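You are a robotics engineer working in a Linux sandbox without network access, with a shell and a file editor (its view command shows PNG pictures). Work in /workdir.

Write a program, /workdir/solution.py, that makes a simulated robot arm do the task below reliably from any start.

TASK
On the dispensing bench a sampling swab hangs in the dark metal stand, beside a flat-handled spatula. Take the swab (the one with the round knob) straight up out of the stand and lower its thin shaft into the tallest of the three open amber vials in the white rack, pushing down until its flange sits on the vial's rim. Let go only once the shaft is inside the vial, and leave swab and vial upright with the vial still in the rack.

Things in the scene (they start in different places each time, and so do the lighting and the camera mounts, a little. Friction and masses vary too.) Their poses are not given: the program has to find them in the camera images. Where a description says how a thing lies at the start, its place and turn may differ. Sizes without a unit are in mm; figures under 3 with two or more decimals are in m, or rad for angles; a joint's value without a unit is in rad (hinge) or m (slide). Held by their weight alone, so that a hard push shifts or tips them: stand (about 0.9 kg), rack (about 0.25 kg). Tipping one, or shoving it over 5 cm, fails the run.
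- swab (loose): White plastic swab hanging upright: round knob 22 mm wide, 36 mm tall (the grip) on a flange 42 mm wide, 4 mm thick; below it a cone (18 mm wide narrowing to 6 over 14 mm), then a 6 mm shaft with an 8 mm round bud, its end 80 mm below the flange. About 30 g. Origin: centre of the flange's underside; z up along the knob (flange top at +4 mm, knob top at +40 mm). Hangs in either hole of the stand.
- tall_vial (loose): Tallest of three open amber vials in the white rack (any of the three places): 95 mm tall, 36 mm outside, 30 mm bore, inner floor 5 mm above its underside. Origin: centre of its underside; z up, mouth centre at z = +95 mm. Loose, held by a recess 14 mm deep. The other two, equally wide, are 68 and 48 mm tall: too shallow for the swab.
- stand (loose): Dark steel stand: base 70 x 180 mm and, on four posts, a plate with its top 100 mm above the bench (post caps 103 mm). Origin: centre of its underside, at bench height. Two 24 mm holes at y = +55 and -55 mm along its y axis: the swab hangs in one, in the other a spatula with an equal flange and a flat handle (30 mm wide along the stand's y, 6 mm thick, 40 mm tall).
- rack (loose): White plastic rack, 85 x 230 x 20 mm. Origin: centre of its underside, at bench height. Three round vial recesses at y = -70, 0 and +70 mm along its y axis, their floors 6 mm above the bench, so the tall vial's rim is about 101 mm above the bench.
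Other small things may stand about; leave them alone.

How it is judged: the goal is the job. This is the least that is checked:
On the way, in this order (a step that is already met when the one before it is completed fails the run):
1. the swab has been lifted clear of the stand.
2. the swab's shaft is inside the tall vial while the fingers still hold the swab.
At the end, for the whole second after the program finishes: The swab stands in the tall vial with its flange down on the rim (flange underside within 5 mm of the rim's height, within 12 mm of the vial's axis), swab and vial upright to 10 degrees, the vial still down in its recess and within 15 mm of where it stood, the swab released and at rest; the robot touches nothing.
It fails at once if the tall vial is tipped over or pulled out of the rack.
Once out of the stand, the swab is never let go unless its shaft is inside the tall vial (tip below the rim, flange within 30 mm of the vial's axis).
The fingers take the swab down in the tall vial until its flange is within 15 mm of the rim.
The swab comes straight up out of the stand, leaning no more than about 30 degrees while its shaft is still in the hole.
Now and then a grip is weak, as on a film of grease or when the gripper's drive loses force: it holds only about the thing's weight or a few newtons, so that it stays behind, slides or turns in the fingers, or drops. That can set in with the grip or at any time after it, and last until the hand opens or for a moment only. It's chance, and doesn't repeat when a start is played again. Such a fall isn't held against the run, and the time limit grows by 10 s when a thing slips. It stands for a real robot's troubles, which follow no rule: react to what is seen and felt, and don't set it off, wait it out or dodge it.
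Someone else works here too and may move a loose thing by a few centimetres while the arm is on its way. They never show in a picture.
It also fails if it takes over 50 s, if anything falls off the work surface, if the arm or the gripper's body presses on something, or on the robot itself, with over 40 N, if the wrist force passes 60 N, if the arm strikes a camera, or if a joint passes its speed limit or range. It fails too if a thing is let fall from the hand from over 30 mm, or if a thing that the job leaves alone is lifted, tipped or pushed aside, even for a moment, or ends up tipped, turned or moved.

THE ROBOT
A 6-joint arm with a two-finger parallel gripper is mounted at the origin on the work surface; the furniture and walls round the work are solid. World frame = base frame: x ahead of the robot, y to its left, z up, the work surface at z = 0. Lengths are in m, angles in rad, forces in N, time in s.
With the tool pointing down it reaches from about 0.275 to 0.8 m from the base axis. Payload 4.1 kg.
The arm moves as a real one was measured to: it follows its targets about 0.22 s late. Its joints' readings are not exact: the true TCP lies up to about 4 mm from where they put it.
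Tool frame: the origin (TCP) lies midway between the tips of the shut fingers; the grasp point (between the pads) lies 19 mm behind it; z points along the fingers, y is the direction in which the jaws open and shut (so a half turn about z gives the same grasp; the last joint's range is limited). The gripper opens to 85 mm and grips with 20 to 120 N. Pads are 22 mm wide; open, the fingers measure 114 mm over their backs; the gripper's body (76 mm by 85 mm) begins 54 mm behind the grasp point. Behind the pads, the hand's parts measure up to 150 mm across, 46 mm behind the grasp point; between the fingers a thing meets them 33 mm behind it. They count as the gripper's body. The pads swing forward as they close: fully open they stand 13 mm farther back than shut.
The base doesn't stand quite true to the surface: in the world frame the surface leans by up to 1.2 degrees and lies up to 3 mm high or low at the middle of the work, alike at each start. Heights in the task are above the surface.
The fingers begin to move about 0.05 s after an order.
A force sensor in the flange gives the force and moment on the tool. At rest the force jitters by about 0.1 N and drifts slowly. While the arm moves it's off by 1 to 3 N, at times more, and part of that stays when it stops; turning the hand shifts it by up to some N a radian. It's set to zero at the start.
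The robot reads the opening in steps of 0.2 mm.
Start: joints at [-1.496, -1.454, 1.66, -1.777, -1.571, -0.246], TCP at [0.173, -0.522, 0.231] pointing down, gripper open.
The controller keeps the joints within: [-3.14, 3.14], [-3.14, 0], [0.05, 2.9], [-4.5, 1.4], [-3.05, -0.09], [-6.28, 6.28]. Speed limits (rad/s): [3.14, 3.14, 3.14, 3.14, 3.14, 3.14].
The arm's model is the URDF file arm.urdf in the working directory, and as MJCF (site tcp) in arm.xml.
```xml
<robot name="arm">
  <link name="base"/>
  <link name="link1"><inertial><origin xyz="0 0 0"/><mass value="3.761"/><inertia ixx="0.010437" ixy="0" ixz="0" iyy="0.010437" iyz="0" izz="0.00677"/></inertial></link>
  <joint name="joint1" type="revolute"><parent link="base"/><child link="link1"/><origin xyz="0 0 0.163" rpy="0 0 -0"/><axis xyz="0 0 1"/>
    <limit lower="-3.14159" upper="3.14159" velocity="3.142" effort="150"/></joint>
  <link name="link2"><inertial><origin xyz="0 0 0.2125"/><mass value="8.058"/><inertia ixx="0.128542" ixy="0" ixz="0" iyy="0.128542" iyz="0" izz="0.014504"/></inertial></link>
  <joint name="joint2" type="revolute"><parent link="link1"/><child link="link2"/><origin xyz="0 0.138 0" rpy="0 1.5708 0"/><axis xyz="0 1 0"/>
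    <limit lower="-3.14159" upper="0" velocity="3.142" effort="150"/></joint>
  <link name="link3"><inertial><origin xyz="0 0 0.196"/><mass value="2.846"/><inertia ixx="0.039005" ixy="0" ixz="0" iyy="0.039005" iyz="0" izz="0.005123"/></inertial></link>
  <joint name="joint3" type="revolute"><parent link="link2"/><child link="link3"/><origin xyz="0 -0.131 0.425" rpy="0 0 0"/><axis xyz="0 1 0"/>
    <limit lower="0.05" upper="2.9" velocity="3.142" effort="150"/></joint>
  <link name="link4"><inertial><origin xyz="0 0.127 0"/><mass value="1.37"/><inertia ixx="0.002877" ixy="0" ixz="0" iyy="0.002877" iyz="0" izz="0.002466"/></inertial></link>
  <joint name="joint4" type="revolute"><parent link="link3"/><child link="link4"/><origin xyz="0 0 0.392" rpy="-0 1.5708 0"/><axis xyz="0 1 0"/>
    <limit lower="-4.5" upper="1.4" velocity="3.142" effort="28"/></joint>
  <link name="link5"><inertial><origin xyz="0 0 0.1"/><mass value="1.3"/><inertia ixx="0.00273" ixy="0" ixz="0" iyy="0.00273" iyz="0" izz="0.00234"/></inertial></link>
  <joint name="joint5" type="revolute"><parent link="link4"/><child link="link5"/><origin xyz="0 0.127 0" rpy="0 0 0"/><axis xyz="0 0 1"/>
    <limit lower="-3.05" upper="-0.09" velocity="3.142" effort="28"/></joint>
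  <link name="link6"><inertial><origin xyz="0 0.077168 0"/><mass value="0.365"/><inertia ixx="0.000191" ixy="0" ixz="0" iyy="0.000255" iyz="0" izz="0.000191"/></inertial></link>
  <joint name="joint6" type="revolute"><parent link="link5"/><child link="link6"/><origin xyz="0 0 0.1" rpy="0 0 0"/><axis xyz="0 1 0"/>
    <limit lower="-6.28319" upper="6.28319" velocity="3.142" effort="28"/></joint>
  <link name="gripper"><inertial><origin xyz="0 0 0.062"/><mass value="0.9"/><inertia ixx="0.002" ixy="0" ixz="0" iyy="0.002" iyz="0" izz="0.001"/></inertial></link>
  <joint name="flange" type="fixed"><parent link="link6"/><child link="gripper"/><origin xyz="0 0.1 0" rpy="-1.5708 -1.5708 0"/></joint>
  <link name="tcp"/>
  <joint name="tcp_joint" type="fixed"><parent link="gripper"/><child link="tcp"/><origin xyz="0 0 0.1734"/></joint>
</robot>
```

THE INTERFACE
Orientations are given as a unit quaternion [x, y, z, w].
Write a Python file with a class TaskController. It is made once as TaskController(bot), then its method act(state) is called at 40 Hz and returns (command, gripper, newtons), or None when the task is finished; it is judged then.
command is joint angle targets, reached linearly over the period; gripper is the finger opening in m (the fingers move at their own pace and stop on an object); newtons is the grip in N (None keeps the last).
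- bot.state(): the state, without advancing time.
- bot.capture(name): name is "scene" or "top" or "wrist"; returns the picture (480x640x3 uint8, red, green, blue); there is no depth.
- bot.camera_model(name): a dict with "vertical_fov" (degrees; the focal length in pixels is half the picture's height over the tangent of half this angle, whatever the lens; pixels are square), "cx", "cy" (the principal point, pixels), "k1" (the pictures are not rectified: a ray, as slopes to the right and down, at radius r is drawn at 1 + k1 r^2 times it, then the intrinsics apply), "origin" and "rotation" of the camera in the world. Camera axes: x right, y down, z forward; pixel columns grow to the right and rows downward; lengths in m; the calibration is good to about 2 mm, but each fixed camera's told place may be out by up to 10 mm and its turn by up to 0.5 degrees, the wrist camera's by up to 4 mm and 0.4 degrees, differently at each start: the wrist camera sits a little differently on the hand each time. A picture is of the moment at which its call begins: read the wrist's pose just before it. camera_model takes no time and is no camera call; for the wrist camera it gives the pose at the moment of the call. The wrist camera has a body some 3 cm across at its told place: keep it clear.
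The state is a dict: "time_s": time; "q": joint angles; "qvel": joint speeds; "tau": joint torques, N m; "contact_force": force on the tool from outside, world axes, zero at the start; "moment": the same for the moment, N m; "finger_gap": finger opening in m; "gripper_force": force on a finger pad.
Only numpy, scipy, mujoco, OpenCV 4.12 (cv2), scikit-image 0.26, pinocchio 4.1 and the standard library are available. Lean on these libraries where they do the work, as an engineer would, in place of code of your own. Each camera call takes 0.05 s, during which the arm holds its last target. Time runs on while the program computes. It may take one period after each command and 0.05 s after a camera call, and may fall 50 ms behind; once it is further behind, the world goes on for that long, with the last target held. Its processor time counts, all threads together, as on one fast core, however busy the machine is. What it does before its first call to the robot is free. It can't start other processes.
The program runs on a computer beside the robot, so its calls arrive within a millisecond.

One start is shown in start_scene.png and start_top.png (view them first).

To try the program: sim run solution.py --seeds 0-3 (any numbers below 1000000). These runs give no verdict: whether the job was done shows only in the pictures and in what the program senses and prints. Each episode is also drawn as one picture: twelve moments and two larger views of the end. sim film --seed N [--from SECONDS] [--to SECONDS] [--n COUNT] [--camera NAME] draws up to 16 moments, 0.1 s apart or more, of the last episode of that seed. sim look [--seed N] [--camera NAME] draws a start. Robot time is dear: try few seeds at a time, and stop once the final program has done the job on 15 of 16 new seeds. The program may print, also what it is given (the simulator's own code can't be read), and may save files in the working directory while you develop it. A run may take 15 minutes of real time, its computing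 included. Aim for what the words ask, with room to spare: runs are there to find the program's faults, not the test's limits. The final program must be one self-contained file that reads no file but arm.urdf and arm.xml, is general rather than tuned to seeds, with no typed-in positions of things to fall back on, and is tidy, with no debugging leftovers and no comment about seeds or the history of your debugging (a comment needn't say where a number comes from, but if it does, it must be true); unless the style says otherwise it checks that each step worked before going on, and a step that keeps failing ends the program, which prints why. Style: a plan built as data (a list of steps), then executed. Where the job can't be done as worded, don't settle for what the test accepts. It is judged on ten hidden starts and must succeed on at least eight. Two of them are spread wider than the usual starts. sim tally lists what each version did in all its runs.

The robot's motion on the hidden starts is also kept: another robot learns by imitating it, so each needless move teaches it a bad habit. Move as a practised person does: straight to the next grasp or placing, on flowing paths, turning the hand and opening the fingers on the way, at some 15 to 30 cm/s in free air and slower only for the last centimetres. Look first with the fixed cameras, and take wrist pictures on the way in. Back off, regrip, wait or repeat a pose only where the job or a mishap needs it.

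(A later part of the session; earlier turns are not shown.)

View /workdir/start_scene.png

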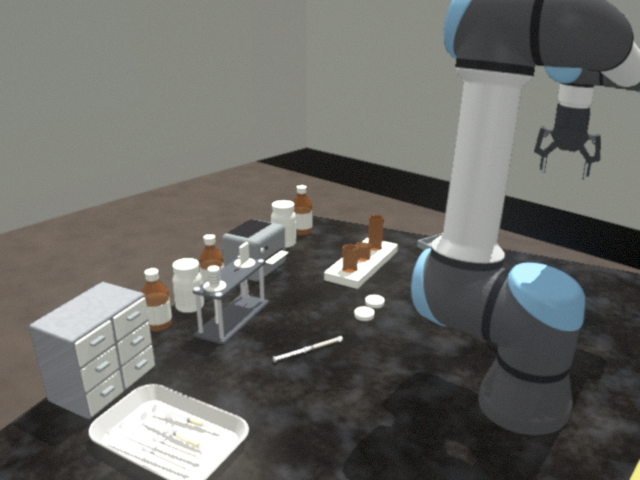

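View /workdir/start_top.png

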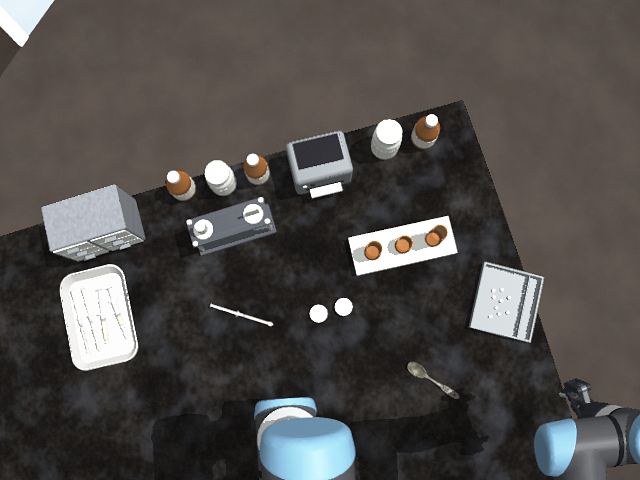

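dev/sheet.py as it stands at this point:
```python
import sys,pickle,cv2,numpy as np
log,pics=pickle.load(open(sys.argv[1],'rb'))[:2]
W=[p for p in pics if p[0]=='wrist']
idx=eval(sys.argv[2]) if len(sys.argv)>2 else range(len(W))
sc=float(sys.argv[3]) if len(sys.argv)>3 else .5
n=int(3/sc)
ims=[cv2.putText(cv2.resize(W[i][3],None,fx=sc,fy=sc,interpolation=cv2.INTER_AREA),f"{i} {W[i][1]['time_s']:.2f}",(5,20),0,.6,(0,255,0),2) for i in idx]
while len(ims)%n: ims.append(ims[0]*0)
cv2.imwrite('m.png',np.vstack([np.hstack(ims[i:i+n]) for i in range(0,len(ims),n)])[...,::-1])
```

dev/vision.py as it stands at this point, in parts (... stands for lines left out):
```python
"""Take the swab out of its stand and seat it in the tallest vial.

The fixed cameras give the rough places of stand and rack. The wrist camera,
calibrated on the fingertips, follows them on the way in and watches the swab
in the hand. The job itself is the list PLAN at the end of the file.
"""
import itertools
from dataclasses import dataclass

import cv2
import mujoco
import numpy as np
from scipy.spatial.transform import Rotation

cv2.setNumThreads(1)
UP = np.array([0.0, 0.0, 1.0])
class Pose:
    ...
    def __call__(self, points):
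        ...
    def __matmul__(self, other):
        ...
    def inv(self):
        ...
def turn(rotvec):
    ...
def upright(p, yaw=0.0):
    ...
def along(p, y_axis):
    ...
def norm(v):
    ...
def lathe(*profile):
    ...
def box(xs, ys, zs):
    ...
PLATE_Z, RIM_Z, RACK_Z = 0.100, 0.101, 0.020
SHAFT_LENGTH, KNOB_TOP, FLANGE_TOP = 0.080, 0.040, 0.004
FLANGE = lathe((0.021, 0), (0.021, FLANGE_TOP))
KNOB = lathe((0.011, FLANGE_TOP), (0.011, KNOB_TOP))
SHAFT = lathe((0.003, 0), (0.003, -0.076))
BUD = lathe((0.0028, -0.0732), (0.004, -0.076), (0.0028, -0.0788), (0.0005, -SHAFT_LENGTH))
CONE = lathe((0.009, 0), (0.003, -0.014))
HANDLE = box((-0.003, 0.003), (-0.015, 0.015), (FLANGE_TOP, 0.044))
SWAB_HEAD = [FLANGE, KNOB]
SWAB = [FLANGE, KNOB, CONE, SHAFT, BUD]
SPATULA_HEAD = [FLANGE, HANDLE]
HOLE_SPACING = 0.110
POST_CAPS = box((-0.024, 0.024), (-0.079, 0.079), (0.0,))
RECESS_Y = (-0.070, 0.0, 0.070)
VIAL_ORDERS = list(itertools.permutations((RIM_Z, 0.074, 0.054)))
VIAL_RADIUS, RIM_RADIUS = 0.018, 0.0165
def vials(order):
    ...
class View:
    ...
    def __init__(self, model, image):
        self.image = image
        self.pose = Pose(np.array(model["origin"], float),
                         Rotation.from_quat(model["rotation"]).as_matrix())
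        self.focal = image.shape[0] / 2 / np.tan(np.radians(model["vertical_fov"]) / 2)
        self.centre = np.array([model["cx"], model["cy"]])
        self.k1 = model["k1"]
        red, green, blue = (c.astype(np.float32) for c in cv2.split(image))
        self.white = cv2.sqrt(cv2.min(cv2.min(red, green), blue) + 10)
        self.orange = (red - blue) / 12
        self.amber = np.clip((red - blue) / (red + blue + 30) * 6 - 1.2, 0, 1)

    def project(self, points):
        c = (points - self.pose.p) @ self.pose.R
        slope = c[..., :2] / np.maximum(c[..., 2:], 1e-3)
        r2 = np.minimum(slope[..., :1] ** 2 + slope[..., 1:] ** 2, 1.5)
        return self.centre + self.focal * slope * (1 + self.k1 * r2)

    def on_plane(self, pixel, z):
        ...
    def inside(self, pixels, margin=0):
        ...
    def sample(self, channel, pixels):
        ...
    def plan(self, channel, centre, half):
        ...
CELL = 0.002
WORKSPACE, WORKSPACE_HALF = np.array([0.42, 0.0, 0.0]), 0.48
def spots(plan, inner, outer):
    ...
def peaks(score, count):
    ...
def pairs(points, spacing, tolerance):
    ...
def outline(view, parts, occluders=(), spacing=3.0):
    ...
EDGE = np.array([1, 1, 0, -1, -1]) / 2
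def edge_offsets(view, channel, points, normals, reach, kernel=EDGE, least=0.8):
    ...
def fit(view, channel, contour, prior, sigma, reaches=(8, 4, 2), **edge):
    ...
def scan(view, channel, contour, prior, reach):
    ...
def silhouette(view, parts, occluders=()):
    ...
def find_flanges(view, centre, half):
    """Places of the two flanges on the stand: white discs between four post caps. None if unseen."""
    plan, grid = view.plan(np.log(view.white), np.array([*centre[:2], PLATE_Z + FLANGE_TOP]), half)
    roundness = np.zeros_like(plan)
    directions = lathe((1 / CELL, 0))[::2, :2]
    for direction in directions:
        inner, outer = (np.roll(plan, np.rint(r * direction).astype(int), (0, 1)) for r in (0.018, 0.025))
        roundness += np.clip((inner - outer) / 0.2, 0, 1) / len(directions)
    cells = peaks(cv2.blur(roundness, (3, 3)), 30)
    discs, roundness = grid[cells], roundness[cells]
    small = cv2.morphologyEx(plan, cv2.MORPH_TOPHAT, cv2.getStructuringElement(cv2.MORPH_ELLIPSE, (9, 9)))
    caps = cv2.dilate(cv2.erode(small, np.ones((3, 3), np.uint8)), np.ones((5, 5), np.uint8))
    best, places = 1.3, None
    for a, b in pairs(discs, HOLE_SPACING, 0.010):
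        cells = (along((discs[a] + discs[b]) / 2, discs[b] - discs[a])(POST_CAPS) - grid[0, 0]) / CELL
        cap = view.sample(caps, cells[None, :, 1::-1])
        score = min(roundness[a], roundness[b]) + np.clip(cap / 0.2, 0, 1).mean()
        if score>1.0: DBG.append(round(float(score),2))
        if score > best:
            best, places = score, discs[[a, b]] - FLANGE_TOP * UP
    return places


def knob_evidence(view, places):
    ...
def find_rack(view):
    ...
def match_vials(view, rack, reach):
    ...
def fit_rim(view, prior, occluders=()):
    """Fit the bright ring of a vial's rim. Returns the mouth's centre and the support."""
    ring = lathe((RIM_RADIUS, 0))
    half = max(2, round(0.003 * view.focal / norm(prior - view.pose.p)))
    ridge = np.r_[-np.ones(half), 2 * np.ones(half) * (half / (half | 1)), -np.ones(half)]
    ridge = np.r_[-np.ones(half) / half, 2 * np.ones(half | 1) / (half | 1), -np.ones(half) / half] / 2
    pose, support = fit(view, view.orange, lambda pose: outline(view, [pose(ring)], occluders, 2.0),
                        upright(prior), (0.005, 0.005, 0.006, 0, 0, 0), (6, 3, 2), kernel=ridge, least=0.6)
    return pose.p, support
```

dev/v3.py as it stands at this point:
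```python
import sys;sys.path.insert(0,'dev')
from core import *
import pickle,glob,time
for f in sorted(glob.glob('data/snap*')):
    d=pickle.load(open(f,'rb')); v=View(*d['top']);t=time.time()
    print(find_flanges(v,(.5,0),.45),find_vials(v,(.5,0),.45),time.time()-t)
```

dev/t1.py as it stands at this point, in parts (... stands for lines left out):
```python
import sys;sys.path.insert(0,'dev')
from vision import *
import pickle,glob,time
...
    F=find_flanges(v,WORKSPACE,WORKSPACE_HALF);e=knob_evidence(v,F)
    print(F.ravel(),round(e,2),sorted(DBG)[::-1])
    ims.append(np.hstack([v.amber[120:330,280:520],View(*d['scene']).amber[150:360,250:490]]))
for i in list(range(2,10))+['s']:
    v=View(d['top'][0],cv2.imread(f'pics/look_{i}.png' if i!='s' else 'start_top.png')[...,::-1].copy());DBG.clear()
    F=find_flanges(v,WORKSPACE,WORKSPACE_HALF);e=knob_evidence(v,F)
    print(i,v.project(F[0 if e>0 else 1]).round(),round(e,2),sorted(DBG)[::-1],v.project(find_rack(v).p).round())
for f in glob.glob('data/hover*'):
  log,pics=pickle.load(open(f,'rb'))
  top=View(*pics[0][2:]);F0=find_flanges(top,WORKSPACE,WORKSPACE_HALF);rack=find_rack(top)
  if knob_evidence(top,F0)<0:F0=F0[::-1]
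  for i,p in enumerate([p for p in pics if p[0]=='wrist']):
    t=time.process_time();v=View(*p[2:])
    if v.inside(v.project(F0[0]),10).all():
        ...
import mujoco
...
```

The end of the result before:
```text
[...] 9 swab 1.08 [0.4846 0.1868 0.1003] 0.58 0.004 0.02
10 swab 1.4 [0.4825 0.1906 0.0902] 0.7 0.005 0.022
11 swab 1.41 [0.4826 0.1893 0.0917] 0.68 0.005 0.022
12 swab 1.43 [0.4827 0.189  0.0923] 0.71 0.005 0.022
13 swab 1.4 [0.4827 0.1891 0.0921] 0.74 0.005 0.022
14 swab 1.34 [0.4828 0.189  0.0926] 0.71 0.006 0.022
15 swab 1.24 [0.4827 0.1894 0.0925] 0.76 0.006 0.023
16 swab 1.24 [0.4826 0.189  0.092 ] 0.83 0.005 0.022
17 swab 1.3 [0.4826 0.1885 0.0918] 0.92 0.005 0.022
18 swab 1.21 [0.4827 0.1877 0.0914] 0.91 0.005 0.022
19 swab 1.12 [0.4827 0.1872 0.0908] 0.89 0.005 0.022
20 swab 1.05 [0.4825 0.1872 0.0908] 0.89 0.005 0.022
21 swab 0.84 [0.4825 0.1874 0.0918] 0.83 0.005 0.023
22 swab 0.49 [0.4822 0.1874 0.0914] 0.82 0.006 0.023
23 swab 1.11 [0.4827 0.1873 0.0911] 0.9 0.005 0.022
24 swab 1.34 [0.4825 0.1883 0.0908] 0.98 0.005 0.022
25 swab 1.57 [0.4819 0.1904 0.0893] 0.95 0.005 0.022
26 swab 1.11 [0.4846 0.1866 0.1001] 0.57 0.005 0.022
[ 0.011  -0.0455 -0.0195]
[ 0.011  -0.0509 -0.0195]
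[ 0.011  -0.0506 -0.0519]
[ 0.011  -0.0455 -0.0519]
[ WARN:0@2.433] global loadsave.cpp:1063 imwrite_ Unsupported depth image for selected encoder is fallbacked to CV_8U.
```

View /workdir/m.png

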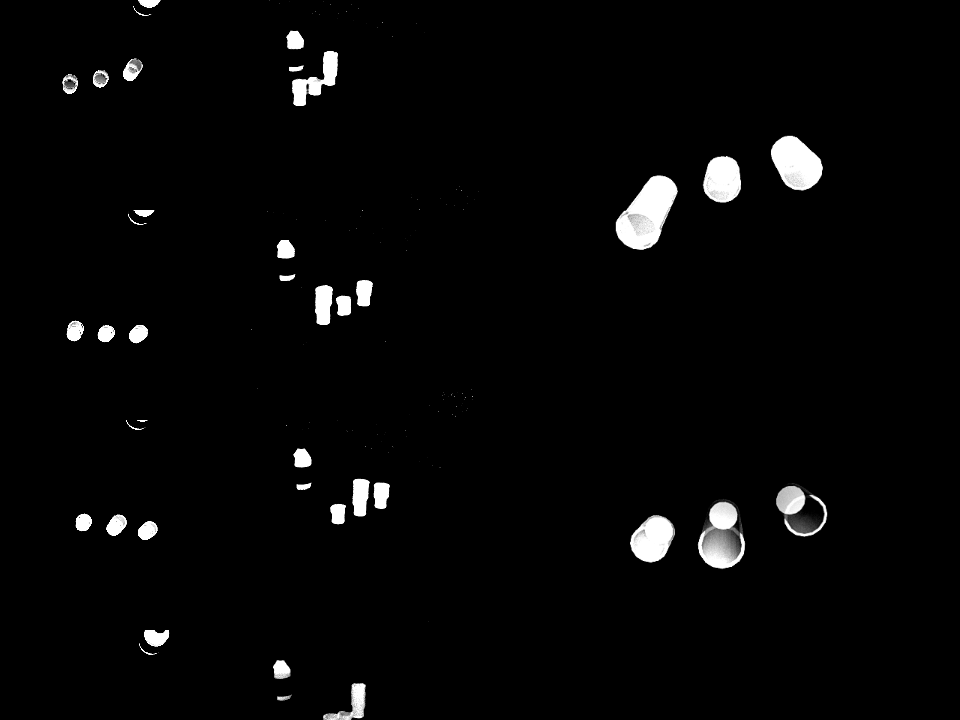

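```bash
cd /workdir; python3 - <<'E'
s=open('dev/vision.py').read()
s=s.replace("self.amber = np.clip((red - blue) / (red + blue + 30) * 6 - 1.2, 0, 1)","self.amber = np.clip(np.minimum((red - blue) / (red + blue + 30) * 10 - 1.1, (red - green) / 10 - 0.7), 0, 1)")
open('dev/vision.py','w').write(s)
E
cat > dev/t2.py <<'E'
import sys;sys.path.insert(0,'dev')
from vision import *
import pickle,glob
from scipy.optimize import least_squares
np.set_printoptions(precision=2,suppress=True,linewidth=160)
m=mujoco.MjModel.from_xml_path('arm.xml');dd=mujoco.MjData(m)
def tcp(q): dd.qpos[:]=q;mujoco.mj_forward(m,dd);return Pose(dd.site_xpos[0].copy(),dd.site_xmat[0].reshape(3,3).copy())
def meas(st,mod,im):
    v=View(mod,im);v.pose=tcp(st['q']).inv()@v.pose;g=st['finger_gap'];back=np.interp(g,[.022,.05,.085],[.001,.004,.013])
    def parts(x): return [box((.011,),(x[0]+s*(g/2+x[1]),x[0]+s*(g/2+x[1]+x[2])),(x[3],x[3]-x[4])) for s in (1,-1)]
    x=np.array([0,.002,.0056,-back-.002,.034])
    P=scan(v,v.white,lambda p:outline(v,[p(q) for q in parts(x)]),upright([0,0,0]),.012) if 0 else None
    best=[]
    for dy in np.arange(-.005,.0051,.001):
      for dz in np.arange(-.01,.0101,.001):
       for t in (0,.002,.004):
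        y=x+[dy,t-.002,0,dz,0];p,n=outline(v,parts(y));px=v.project(p)
        best.append((np.clip(v.sample(v.white,(px-n*1.2)[None])-v.sample(v.white,(px+n*1.2)[None]),-2,2).mean(),tuple(y)))
    x=np.array(max(best)[1])
    for reach in (4,3,2,2):
        p,n=outline(v,parts(x),spacing=1);o,f=edge_offsets(v,v.white,p,n,reach);tg=(v.project(p)+n*o[:,None])[f]
        def res(y):
            H=[cv2.convexHull(v.project(q).astype(np.float32)) for q in parts(y/1000)]
            return [max(cv2.pointPolygonTest(h,tuple(t),True) for h in H) for t in tg]
        r=least_squares(res,x*1000,loss='cauchy',f_scale=.4,diff_step=None,jac=lambda y:np.array([(np.array(res(y+.02*e))-res(y-.02*e))/.04 for e in np.eye(5)]).T);x=r.x/1000
    print(round(g,4),x*1000,np.median(abs(r.fun)).round(2),f.mean().round(2))
if __name__=='__main__':
  for f in sorted(glob.glob('data/snap*')):
    d=pickle.load(open(f,'rb'));meas(d['state'],*d['wrist'])
  for f in glob.glob('data/hover*'):
    log,pics=pickle.load(open(f,'rb'));W=[p for p in pics if p[0]=='wrist']
    for i in (0,3,7,20,28,32): meas(*W[i][1:])
E
python3 dev/t2.py
```

```text
0.0854 [ -0.33   1.63   5.23 -16.86  34.97] 0.07 0.93
0.0854 [  0.11  -0.38   5.   -20.57  33.48] 0.12 0.92
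0.0854 [ -2.94   0.46   5.11 -19.38  33.81] 0.08 0.94
0.0854 [  1.04   0.15   5.06 -20.8   33.66] 0.1 0.92
0.0854 [  0.11  -0.38   5.   -20.57  33.49] 0.12 0.92
0.0501 [  0.21   0.38   4.97 -10.88  33.42] 0.11 0.94
0.0501 [  0.21   0.38   4.96 -11.    33.31] 0.1 0.94
0.0501 [  0.2    0.38   4.96 -10.94  33.38] 0.11 0.94
0.0219 [-3.19  4.49  4.9  -8.13 33.13] 0.09 0.55
0.0219 [ 0.25  1.04  4.91 -7.86 33.34] 0.11 0.94
0.0854 [ -2.94   0.46   5.11 -19.38  33.8 ] 0.07 0.94
0.0501 [-2.97  0.86  5.08 -9.53 33.93] 0.09 0.98
0.0501 [-2.98  0.87  5.08 -9.39 33.82] 0.07 0.94
0.0501 [-2.98  0.87  5.07 -9.35 33.84] 0.08 0.94
0.0219 [-1.96  2.3   5.04 -6.35 33.72] 0.05 0.54
0.0219 [-1.96  2.3   5.04 -6.35 33.74] 0.05 0.54
```

```bash
cd /workdir; python3 - <<'E'
s=open('dev/vision.py').read()
s=s.replace("DBG=[]\n","").replace("        if score>1.0: DBG.append(round(float(score),2))\n","")
s=s.replace("    ridge = np.r_[-np.ones(half), 2 * np.ones(half) * (half / (half | 1)), -np.ones(half)]\n","")
a=s.index("        red, green, blue = (c.astype");b=s.index("    def project(")
s=s[:a]+'''        self.red, self.green, self.blue = (c.astype(np.float32) for c in cv2.split(image))

    @cached_property
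    def white(self):
        return cv2.sqrt(cv2.min(cv2.min(self.red, self.green), self.blue) + 10)

    @cached_property
    def orange(self):
        return (self.red - self.blue) / 12

    @cached_property
    def amber(self):
        """1 on amber glass, 0 elsewhere."""
        saturation = (self.red - self.blue) / (self.red + self.blue + 30)
        return np.clip(np.minimum(10 * saturation - 1.1, (self.red - self.green) / 10 - 0.7), 0, 1)

'''+s[b:]
s=s.replace("from dataclasses import dataclass\n","from collections import Counter\nfrom dataclasses import dataclass\nfrom functools import cached_property\n")
s+='''

def pad_setback(gap):
    """How far behind the TCP the fingertips stand at this opening."""
    return np.interp(gap, (0.022, 0.050, 0.0854), (0.0, 0.003, 0.013))


def finger_strips(gap):
    """The light metal edge of each finger that faces the wrist camera, in the tool frame."""
    tip = -0.003 - pad_setback(gap)
    return [box((0.0095,), side * (gap / 2 + np.array([0.0015, 0.0067])), (tip, tip - 0.0348))
            for side in (1, -1)]


def fingers(gap):
    """Boxes round the two fingers, in the tool frame."""
    tip = -pad_setback(gap)
    return [box((-0.011, 0.011), side * (gap / 2 + np.array(ys)), zs) for side in (1, -1)
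            for ys, zs in (((0, 0.009), (tip, tip - 0.040)), ((0.003, 0.040), (tip - 0.030, tip - 0.060)))]
'''
open('dev/vision.py','w').write(s)
E
cat > dev/control.py <<'E'


# -------------------------------------------------------------------- motion

PERIOD = 0.025
SERVO_LEAD = 0.095                       # targets lead the path by this time, to offset the arm's lag
CRUISE, CLIMB, CREEP = 0.28, 0.20, 0.010  # m/s
BRAKING = 0.55                           # m/s^2
TURN_RATE, TURN_BRAKING = 1.2, 2.5       # rad/s, rad/s^2
FLIP = np.diag([1.0, -1.0, -1.0])        # between an upright frame and the tool pointing down


def bearing(p):
    return np.arctan2(p[1], p[0])


class Arm:
    def __init__(self):
        self.model = mujoco.MjModel.from_xml_path("arm.xml")
        self.data = mujoco.MjData(self.model)
        self.site = self.model.site("tcp").id

    def pose(self, q):
        self.data.qpos[:] = q
        mujoco.mj_kinematics(self.model, self.data)
        return Pose(self.data.site_xpos[self.site].copy(), self.data.site_xmat[self.site].reshape(3, 3).copy())

    def solve(self, goal, q):
        """Joint angles near q that put the tool at goal, or None."""
        q, J = np.array(q), np.zeros((6, 6))
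        for _ in range(30):
            now = self.pose(q)
            error = np.r_[goal.p - now.p, Rotation.from_matrix(goal.R @ now.R.T).as_rotvec()]
            if np.abs(error).max() < 1e-5:
                low, high = self.model.jnt_range.T
                return q if np.all((q > low) & (q < high)) else None
            mujoco.mj_comPos(self.model, self.data)
            mujoco.mj_jacSite(self.model, self.data, J[:3], J[3:], self.site)
            q += np.clip(J.T @ np.linalg.solve(J @ J.T + 1e-5 * np.eye(6), error), -0.3, 0.3)
        return None


def pursue(error, velocity, limit, braking):
    """Next velocity on the way to closing `error`, within the speed and acceleration limits."""
    distance, ease = norm(error), 0.05 * braking
    speed = min(limit, np.sqrt(2 * braking * distance + ease ** 2) - ease)
    change = error * speed / max(distance, 1e-9) - velocity
    return velocity + change * min(1.0, 1.4 * braking * PERIOD / max(norm(change), 1e-9))


class Path:
    """A smooth tool path that chases a goal which may change at any time.

    Orientation is kept relative to the bearing from the base, so the hand swings round with the arm.
    """

    def __init__(self, pose):
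        self.p, self.attitude = pose.p.copy(), turn(-bearing(pose.p) * UP) @ pose.R
        self.velocity, self.spin = np.zeros(3), np.zeros(3)

    def turn_left(self, goal):
        return Rotation.from_matrix(turn(-bearing(goal.p) * UP) @ goal.R @ self.attitude.T).as_rotvec()

    def advance(self, goal, climb):
        error = goal.p - self.p
        self.velocity[2:] = pursue(error[2:], self.velocity[2:], climb, BRAKING)
        self.velocity[:2] = pursue(error[:2], self.velocity[:2],
                                   np.sqrt(CRUISE ** 2 - self.velocity[2] ** 2), BRAKING)
        self.spin = pursue(self.turn_left(goal), self.spin, TURN_RATE, TURN_BRAKING)
        self.p = self.p + self.velocity * PERIOD
        self.attitude = turn(self.spin * PERIOD) @ self.attitude

    def halt(self, p):
        self.p, self.velocity, self.spin = p.copy(), np.zeros(3), np.zeros(3)

    def pose(self, lead=0.0):
        p = self.p + lead * self.velocity
        return Pose(p, turn(bearing(p) * UP) @ turn(lead * self.spin) @ self.attitude)


# ------------------------------------------------------------------- the job

OPEN_GAP, GRIP_FORCE = 0.052, 30.0
KNOB_GAP = (0.018, 0.027)                # finger openings that mean the knob is held
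GRIP = Pose(0.011 * UP, FLIP)            # the tool in the swab's frame
TRAVEL_Z = 0.23                          # fingertips over everything on the bench
CARRY_Z = 0.17                           # swab's tip over the spatula's handle
TOUCH_FORCE = 4.0
LOOK_EVERY = 0.22
TRIES, TIME_LIMIT = 3, 48.0


class Mishap(Exception):
    """A step went wrong; `resume` names the step to go on from, if not the same one."""

    def __init__(self, why, resume=None):
        super().__init__(why)
        self.resume = resume


class TaskController:
    def __init__(self, bot):
        self.bot, self.arm = bot, Arm()
        self.gap, self.force = None, GRIP_FORCE
        self.mount = np.zeros(3)         # correction to the wrist camera's place, tool frame
        self.swab = self.spatula = self.rack = self.mouth = None
        self.knob_votes, self.order_votes = 0.0, np.zeros(len(VIAL_ORDERS))
        self.held = GRIP.inv()           # the swab in the tool frame
        self.target_seen = self.held_seen = self.looked = -np.inf
        self.run = self.execute()

    def act(self, state):
        self.sense(state)
        return next(self.run, None)

    def execute(self):
        """Run the plan; after a mishap go on from the step it names."""
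        self.q, self.gap = self.state["q"], self.state["finger_gap"]
        self.path, self.path_time = Path(self.tool), self.time
        names = [step.name for step in PLAN]
        failures, index = Counter(), 0
        while index < len(PLAN):
            step = PLAN[index]
            try:
                yield from step.action(self, **step.settings) or ()
                index += 1
            except Mishap as mishap:
                failures[step.name] += 1
                print(f"{self.time:.1f} s, {step.name}: {mishap}")
                if failures[step.name] >= TRIES:
                    print(f"Giving up: '{step.name}' failed {TRIES} times.")
                    return
                index = names.index(mishap.resume or step.name)
        print(f"Done after {self.time:.1f} s: the swab stands in the tall vial.")

    # Sensing

    def sense(self, state):
        self.state, self.time, self.tool = state, state["time_s"], self.arm.pose(state["q"])

    def picture(self, camera):
        self.sense(self.bot.state())
        view = View(self.bot.camera_model(camera), self.bot.capture(camera))
        if camera == "wrist":
            view.pose.p += self.tool.R @ self.mount
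        return view

    def finger_shapes(self):
        return [self.tool(part) for part in fingers(self.state["finger_gap"])]

    def watch_stand(self, view):
        """Follow the swab in the stand, and make sure it is not the spatula."""
        if not view.inside(view.project(self.swab.p), 25):
            return
        contour = silhouette(view, SWAB_HEAD, self.finger_shapes())
        pose = scan(view, view.white, contour, self.swab, 0.065)
        pose, support = fit(view, view.white, contour, pose, (0.005, 0.005, 0.008, 0, 0, 0), (8, 5, 3, 2))
        places = np.array([pose.p, self.spatula + pose.p - self.swab.p])
        if support > 0.3 and self.knob_votes < 2 and view.inside(view.project(places), 25).all():
            self.knob_votes += knob_evidence(view, places)
            if self.knob_votes < 0:
                self.knob_votes = -self.knob_votes
                self.swab, self.spatula = upright(self.spatula), self.swab.p
                return
        if support > 0.6 and abs(pose.p[2] - PLATE_Z) < 0.02:
            self.swab, self.spatula, self.target_seen = pose, places[1], self.time

    def watch_rack(self, view):
        """Follow the tall vial's mouth."""
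        if not view.inside(view.project(self.mouth), 25):
            return
        scores, poses = match_vials(view, self.rack, 0.06)
        self.order_votes += scores
        order = self.order_votes.argmax()
        place = self.tall_place()
        rim = poses[order](place)
        rim[2] = self.mouth[2]
        swab = self.tool @ self.held
        hidden_by = [swab(part) for part in (FLANGE, SHAFT, BUD)]
        body = silhouette(view, [lathe((VIAL_RADIUS, RACK_Z - RIM_Z), (VIAL_RADIUS, 0))], hidden_by)
        rim, support = fit_rim(view, scan(view, view.orange, body, upright(rim), 0.02).p, hidden_by)
        if support > 0.6 and scores[order] > 0.4 and abs(rim[2] - RIM_Z) < 0.015:
            self.mouth, self.target_seen = rim, self.time
            self.rack = Pose(rim - self.rack.R @ place, self.rack.R)

    def tall_place(self):
        """The tall vial's mouth in the rack's frame."""
        return np.array([0, RECESS_Y[np.argmax(VIAL_ORDERS[self.order_votes.argmax()])], RIM_Z])

    def watch_hand(self, view):
        """Measure how the swab lies between the fingers."""
        contour = silhouette(view, SWAB, self.finger_shapes())
        pose, support = fit(view, view.white, contour, self.tool @ self.held,
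                            (0.002, 0.001, 0.004, 0.01, 0.03, 0))
        if support > 0.55:
            self.held, self.held_seen = self.tool.inv() @ pose, self.time

    def watch_carry(self, view):
        self.watch_hand(view)
        self.watch_rack(view)

    def check_grip(self):
        if self.state["finger_gap"] < KNOB_GAP[0]:
            raise Mishap("the swab slipped out of the fingers", "reach")

    # Moving

    def drive(self, goal, climb=CLIMB, watch=None):
        """One period on the way to goal, then a wrist picture for `watch` if one is due."""
        for _ in range(int(np.clip(round((self.time - self.path_time) / PERIOD), 1, 4))):
            self.path.advance(goal, climb)
        self.path_time = self.time
        looking = watch is not None and self.time >= self.looked + LOOK_EVERY
        # The target stands still during a picture, so it is sent half that pause ahead.
        q = self.arm.solve(self.path.pose(SERVO_LEAD + PERIOD * looking), self.q)
        if q is None:
            raise Mishap("the goal is out of reach")
        self.q = q
        yield q, self.gap, self.force
        if looking:
            self.looked = self.time
            watch(self.picture("wrist"))

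    def hold(self, until, longest):
        goal, end = self.path.pose(), self.time + longest
        while self.time < end and not until():
            yield from self.drive(goal)

    def home_in(self, target, height, gate, watch, check=lambda: None):
        """Travel at `height` and curve down onto target(); pass `gate` above it only when lined up."""
        waiting = self.time
        while True:
            check()
            goal, here = target(), self.path.p
            off, above = norm((goal.p - here)[:2]), here[2] - goal.p[2]
            lined_up = (off < 0.004 and norm(self.path.turn_left(goal)) < 0.03
                        and self.time < self.target_seen + 3 * LOOK_EVERY)
            if lined_up and above < gate:
                return
            if off > 0.02 or lined_up:
                waiting = self.time
            elif self.time > waiting + 2.0:
                raise Mishap("the wrist camera does not find the target")
            aim = goal.p.copy()
            if not lined_up:
                aim[2] = min(aim[2] + gate + 0.9 * off, max(height, aim[2] + gate))
                if above < gate - 0.008:
                    aim[:2] = here[:2]
            yield from self.drive(Pose(aim, goal.R), min(CLIMB, 0.05 + 1.6 * abs(above - gate + 0.04)), watch)

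    def grip_pose(self):
        return upright(self.swab.p, bearing(self.swab.p)) @ GRIP

    def seat_pose(self):
        return upright(self.mouth, bearing(self.mouth)) @ self.held.inv()

    # Steps

    def calibrate(self):
        view = self.picture("wrist")
        contour = silhouette(view, finger_strips(self.state["finger_gap"]))
        seen = scan(view, view.white, contour, self.tool, 0.008)
        seen, support = fit(view, view.white, contour, seen, (0.004, 0.004, 0.004, 0, 0, 0), (8, 5, 3, 2))
        shift = (self.tool.p - seen.p) @ self.tool.R
        if support > 0.6 and norm(shift) < 0.01:
            self.mount += shift
        else:
            print("The fingertips are not clear in the picture; using the wrist camera's told place.")

    def survey(self):
        top = self.picture("top")
        places, rack = find_flanges(top, WORKSPACE, WORKSPACE_HALF), find_rack(top)
        if places is None or rack is None:
            raise Mishap(f"the {'stand' if places is None else 'rack'} is not in the top picture")
        evidence = knob_evidence(top, places)
        swab, self.spatula = places if evidence > 0 else places[::-1]
        self.swab, self.knob_votes = upright(swab), abs(evidence) / 2
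        from_side, _ = match_vials(self.picture("scene"), rack, 0.045)
        from_above, poses = match_vials(top, rack, 0.02)
        self.order_votes = from_side + from_above
        self.rack = poses[self.order_votes.argmax()]
        self.mouth = self.rack(self.tall_place())

    def reach(self, gate):
        self.gap, self.target_seen = OPEN_GAP, -np.inf
        yield from self.home_in(self.grip_pose, TRAVEL_Z, gate, self.watch_stand)
        goal = self.grip_pose()
        while norm(goal.p - self.tool.p) > 0.002:
            yield from self.drive(goal, 0.10)

    def grip(self):
        self.gap, self.held = 0.0, GRIP.inv()
        yield from self.hold(lambda: self.state["gripper_force"] > 0.7 * self.force, 1.0)
        if not KNOB_GAP[0] < self.state["finger_gap"] < KNOB_GAP[1]:
            raise Mishap(f"the fingers closed to {1000 * self.state['finger_gap']:.0f} mm, not on the knob", "reach")

    def lift(self, clearance):
        start = self.path.pose()
        goal = Pose(np.append(start.p[:2], CARRY_Z + SHAFT_LENGTH + GRIP.p[2]), start.R)
        while (self.tool @ self.held)(-SHAFT_LENGTH * UP)[2] < self.swab.p[2] + clearance:
            self.check_grip()
            yield from self.drive(goal, watch=self.watch_hand)

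    def carry(self, gate):
        self.target_seen = -np.inf
        height = CARRY_Z + SHAFT_LENGTH + self.held.p[2]
        yield from self.home_in(self.seat_pose, height, SHAFT_LENGTH + gate, self.watch_carry, self.check_grip)

    def insert(self, slow_from, overtravel):
        free = self.state["contact_force"][2]
        while True:
            self.check_grip()
            goal = self.seat_pose()
            above = self.tool.p[2] - goal.p[2]
            if self.state["contact_force"][2] - free > TOUCH_FORCE:
                self.path.halt(self.tool.p)
                if above > 0.008:
                    raise Mishap("the swab met something above the rim", "carry")
                return
            if above < 0.001 - overtravel:
                return
            fast = max(self.path.p[2] - goal.p[2] - slow_from, 0)
            yield from self.drive(Pose(goal.p - overtravel * UP, goal.R), min(0.12, CREEP + 4.0 * fast),
                                  self.watch_carry)

    def release(self):
        self.gap = OPEN_GAP
        yield from self.hold(lambda: self.state["finger_gap"] > 0.04, 1.0)
        if self.state["finger_gap"] < 0.04:
            raise Mishap("the fingers did not open")

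    def withdraw(self, distance):
        start = self.path.pose()
        goal = Pose(start.p + distance * UP, start.R)
        while norm(goal.p - self.tool.p) > 0.003:
            yield from self.drive(goal)

    def inspect(self):
        view = self.picture("wrist")
        pose, support = fit(view, view.white, silhouette(view, SWAB_HEAD, self.finger_shapes()),
                            upright(self.mouth), (0.005, 0.005, 0.005, 0, 0, 0), (12, 8, 4, 2))
        print(pose.p - self.mouth, support)


@dataclass
class Step:
    name: str
    action: callable
    settings: dict


PLAN = [
    Step("calibrate", TaskController.calibrate, {}),
    Step("survey", TaskController.survey, {}),
    Step("reach", TaskController.reach, {"gate": 0.040}),
    Step("grip", TaskController.grip, {}),
    Step("lift", TaskController.lift, {"clearance": 0.002}),
    Step("carry", TaskController.carry, {"gate": 0.012}),
    Step("insert", TaskController.insert, {"slow_from": 0.004, "overtravel": 0.007}),
    Step("release", TaskController.release, {}),
    Step("withdraw", TaskController.withdraw, {"distance": 0.065}),
    Step("inspect", TaskController.inspect, {}),
]
E
cat > dev/shim.py <<'E'


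import pickle, time as _t
np.set_printoptions(precision=4, suppress=True, linewidth=200)
_Base=TaskController
class _Bot:
    def __init__(s,b): s.b=b; s.pics=[]
    def state(s): return s.b.state()
    def camera_model(s,n): return s.b.camera_model(n)
    def capture(s,n):
        st=s.b.state(); m=s.b.camera_model(n); im=s.b.capture(n); s.pics.append((n,st,m,im)); return im
class TaskController(_Base):
    def __init__(s,bot): super().__init__(_Bot(bot)); s.log=[]; s.notes=[]
    def act(s,st):
        n=len(s.bot.pics); t=_t.process_time()
        try: r=super().act(st)
        except Exception:
            import traceback; print(traceback.format_exc()); r=None
        s.log.append((st,r))
        if len(s.bot.pics)>n: s.notes.append(dict(i=len(s.bot.pics)-1,t=s.time,tool=s.tool.p,swab=s.swab and s.swab.p,mouth=s.mouth,hp=s.held.p,hR=s.held.R,ts=s.target_seen,hs=s.held_seen,cpu=_t.process_time()-t,kv=s.knob_votes,ov=s.order_votes.copy(),mount=s.mount))
        if r is None or st['time_s']>45:
            f=f'data/run_{_t.time_ns()//1000%10**8}.pkl'; pickle.dump((s.log,s.bot.pics,s.notes),open(f,'wb')); print(f,'mount',s.mount*1000); return None
        return r
E
cat > dev/build.sh <<'E'
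cd /workdir; cat dev/vision.py dev/control.py > solution.py; cat solution.py dev/shim.py > dev/rec.py
E
cat > dev/rep.py <<'E'
import sys,pickle,numpy as np
np.set_printoptions(precision=1,suppress=True,linewidth=200)
sys.path.insert(0,'.');from solution import Arm,Rotation,FLIP
log,pics,notes=pickle.load(open(sys.argv[1],'rb'))
for n in notes: print(n['i'],f"{n['t']:.2f}",n['tool']*1e3,'swab',n['swab']*1e3,'mouth',n['mouth']*1e3,'T' if n['ts']==n['t'] else '-','held',n['hp']*1e3,np.degrees(Rotation.from_matrix(n['hR']@FLIP).as_rotvec()),'H' if n['hs']==n['t'] else '-',f"{n['cpu']*1e3:.0f}ms kv{n['kv']:.1f}",n['ov'].argmax())
a=Arm();t=np.array([s['time_s'] for s,r in log]);P=np.array([a.pose(s['q']).p for s,r in log])
try:
    import matplotlib;matplotlib.use('Agg');import matplotlib.pyplot as plt
    f,x=plt.subplots(4,1,figsize=(14,11));V=np.diff(P,axis=0)/np.diff(t)[:,None]
    x[0].plot(t[1:],np.linalg.norm(V,axis=1),t[1:],V[:,2]);x[1].plot(t,[s['contact_force'] for s,r in log]);x[2].plot(t,[[s['finger_gap']*1e3,s['gripper_force']] for s,r in log]);x[3].plot(P[:,1],P[:,2],'.-');x[3].axis('equal')
    for y in x:y.grid()
    plt.tight_layout();plt.savefig('p.png',dpi=90)
except ImportError: print('no mpl')
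E
sh dev/build.sh; time sim run dev/rec.py --seeds 1
```

```text
seed 1: ran (11.15 s)
  peaks (forces smoothed over 0.04 s; joint_speed as a share of its limit): {'wrist_N': 5.97, 'joint_speed': 0.27}
  printed:
    [-0.0001  0.0008 -0.0053] 0.8641975308641975
    Done after 9.8 s: the swab stands in the tall vial.
    data/run_60685645.pkl mount [0.1612 3.1319 0.4471]
seed 1 drawn, picture: /workdir/pics/film_7_1.png
1 run

real	1m35.290s
user	0m0.074s
sys	0m0.023s
```

```bash
cd /workdir; python3 dev/rep.py data/run_60685645.pkl; python3 dev/sheet.py data/run_60685645.pkl
```

View /workdir/pics/film_7_1.png

View /workdir/m.png

```text
2 0.10 [ 173.4 -521.9  231.3] swab [476. 196. 100.] mouth [ 515.7 -209.5  101. ] - held [ 0.  0. 11.] [0. 0. 0.] - 419ms kv0.3 4
3 0.17 [ 173.4 -521.9  231.3] swab [476. 196. 100.] mouth [ 515.7 -209.5  101. ] - held [ 0.  0. 11.] [0. 0. 0.] - 17ms kv0.3 4
4 0.42 [ 185.  -495.5  230.4] swab [476. 196. 100.] mouth [ 515.7 -209.5  101. ] - held [ 0.  0. 11.] [0. 0. 0.] - 14ms kv0.3 4
5 0.68 [ 212.9 -431.2  230.7] swab [476. 196. 100.] mouth [ 515.7 -209.5  101. ] - held [ 0.  0. 11.] [0. 0. 0.] - 15ms kv0.3 4
6 0.93 [ 240.4 -366.3  230.6] swab [476. 196. 100.] mouth [ 515.7 -209.5  101. ] - held [ 0.  0. 11.] [0. 0. 0.] - 16ms kv0.3 4
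7 1.18 [ 267.8 -301.8  230.4] swab [476. 196. 100.] mouth [ 515.7 -209.5  101. ] - held [ 0.  0. 11.] [0. 0. 0.] - 16ms kv0.3 4
8 1.43 [ 295.1 -237.4  230.3] swab [476. 196. 100.] mouth [ 515.7 -209.5  101. ] - held [ 0.  0. 11.] [0. 0. 0.] - 15ms kv0.3 4
9 1.68 [ 322.4 -173.1  230.1] swab [476. 196. 100.] mouth [ 515.7 -209.5  101. ] - held [ 0.  0. 11.] [0. 0. 0.] - 25ms kv0.3 4
10 1.93 [ 349.5 -108.9  230. ] swab [476. 196. 100.] mouth [ 515.7 -209.5  101. ] - held [ 0.  0. 11.] [0. 0. 0.] - 18ms kv0.3 4
11 2.17 [376.5 -44.7 230.1] swab [476. 196. 100.] mouth [ 515.7 -209.5  101. ] - held [ 0.  0. 11.] [0. 0. 0.] - 17ms kv0.3 4
12 2.42 [403.6  19.6 230.3] swab [476. 196. 100.] mouth [ 515.7 -209.5  101. ] - held [ 0.  0. 11.] [0. 0. 0.] - 87ms kv1.5 4
13 2.67 [430.7  84.  230.5] swab [484.3 186.9  90.2] mouth [ 515.7 -209.5  101. ] T held [ 0.  0. 11.] [0. 0. 0.] - 79ms kv3.1 4
14 2.92 [458.8 142.8 222.7] swab [483.9 185.6  88.7] mouth [ 515.7 -209.5  101. ] T held [ 0.  0. 11.] [0. 0. 0.] - 59ms kv3.1 4
15 3.17 [478.5 175.7 182.6] swab [483.  185.   89.1] mouth [ 515.7 -209.5  101. ] T held [ 0.  0. 11.] [0. 0. 0.] - 57ms kv3.1 4
16 4.25 [483.4 185.1 100.6] swab [483.  185.   89.1] mouth [ 515.7 -209.5  101. ] - held [-0.3 -0.4  9.9] [ 0.1  1.  -0. ] H 51ms kv3.1 4
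17 4.50 [482.9 185.  110.9] swab [483.  185.   89.1] mouth [ 515.7 -209.5  101. ] - held [ 0.1 -0.4  9.6] [ 0.1  1.  -0. ] H 108ms kv3.1 4
18 4.75 [483.7 185.1 156.1] swab [483.  185.   89.1] mouth [ 515.7 -209.5  101. ] - held [ 0.2 -0.2  9.5] [-0.2  1.1  0. ] H 39ms kv3.1 4
19 5.00 [483.9 184.3 205.3] swab [483.  185.   89.1] mouth [ 515.7 -209.5  101. ] - held [ 0.3 -0.2  9.4] [-0.2  1.1  0. ] H 43ms kv3.1 4
20 5.25 [486.2 157.6 241.9] swab [483.  185.   89.1] mouth [ 515.7 -209.5  101. ] - held [ 0.3 -0.2  9.2] [-0.2  1.   0. ] H 63ms kv3.1 4
21 5.50 [491.9  93.6 258.2] swab [483.  185.   89.1] mouth [ 515.7 -209.5  101. ] - held [ 0.3 -0.2  9.3] [-0.3  1.1  0. ] H 44ms kv3.1 4
22 5.75 [497.6  24.1 259.5] swab [483.  185.   89.1] mouth [ 515.7 -209.5  101. ] - held [ 0.4 -0.2  9.3] [-0.2  1.1  0. ] H 107ms kv3.1 4
23 6.00 [503.3 -45.5 259.5] swab [483.  185.   89.1] mouth [ 525.8 -224.7  101.7] T held [ 0.4 -0.2  9.2] [-0.2  1.1  0. ] H 94ms kv3.1 4
24 6.25 [ 510.8 -114.8  259.6] swab [483.  185.   89.1] mouth [ 525.5 -223.9  101.9] T held [ 0.4 -0.2  9.3] [-0.3  1.1  0. ] H 85ms kv3.1 4
25 6.50 [ 519.7 -178.   258. ] swab [483.  185.   89.1] mouth [ 525.2 -223.6  101.4] T held [ 0.3 -0.2  9.5] [-0.2  1.1  0. ] H 266ms kv3.1 4
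26 6.75 [ 524.1 -213.7  233.3] swab [483.  185.   89.1] mouth [ 524.8 -223.2  101. ] T held [ 0.2 -0.2  9.6] [-0.2  1.1  0. ] H 99ms kv3.1 4
27 7.00 [ 525.1 -223.3  201.7] swab [483.  185.   89.1] mouth [ 524.7 -222.9  100.9] T held [ 0.2 -0.2  9.5] [-0.2  1.1  0. ] H 89ms kv3.1 4
28 7.25 [ 524.9 -223.4  171.4] swab [483.  185.   89.1] mouth [ 525.2 -222.9  102.5] T held [ 0.2 -0.2  9.5] [-0.2  1.1  0. ] H 74ms kv3.1 4
29 7.50 [ 525.1 -223.2  141.8] swab [483.  185.   89.1] mouth [ 525.6 -222.8  104. ] T held [-0.  -0.1  9.8] [-0.3  1.   0. ] H 88ms kv3.1 4
30 7.75 [ 525.5 -223.1  123.9] swab [483.  185.   89.1] mouth [ 525.6 -222.8  104. ] - held [ 0.1 -0.   9.5] [-0.3  1.   0. ] H 69ms kv3.1 4
31 8.00 [ 525.6 -222.9  118. ] swab [483.  185.   89.1] mouth [ 525.6 -222.8  104. ] - held [ 0.2 -0.   9.4] [-0.4  1.   0. ] H 67ms kv3.1 4
32 8.25 [ 525.5 -222.8  115.4] swab [483.  185.   89.1] mouth [ 525.6 -222.8  104. ] - held [ 0.2 -0.1  9.4] [-0.4  1.   0. ] H 74ms kv3.1 4
33 8.50 [ 525.5 -222.9  112.9] swab [483.  185.   89.1] mouth [ 525.6 -222.8  104. ] - held [ 0.1 -0.1  9.5] [-0.4  1.   0. ] H 108ms kv3.1 4
34 8.75 [ 525.5 -222.9  110.3] swab [483.  185.   89.1] mouth [ 525.6 -222.8  104. ] - held [ 0.1 -0.1  9.5] [-0.4  1.   0. ] H 59ms kv3.1 4
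35 9.80 [ 525.7 -223.   171.5] swab [483.  185.   89.1] mouth [ 525.6 -222.8  104. ] - held [ 0.1 -0.1  9.5] [-0.4  1.   0. ] - 36ms kv3.1 4
no mpl
```

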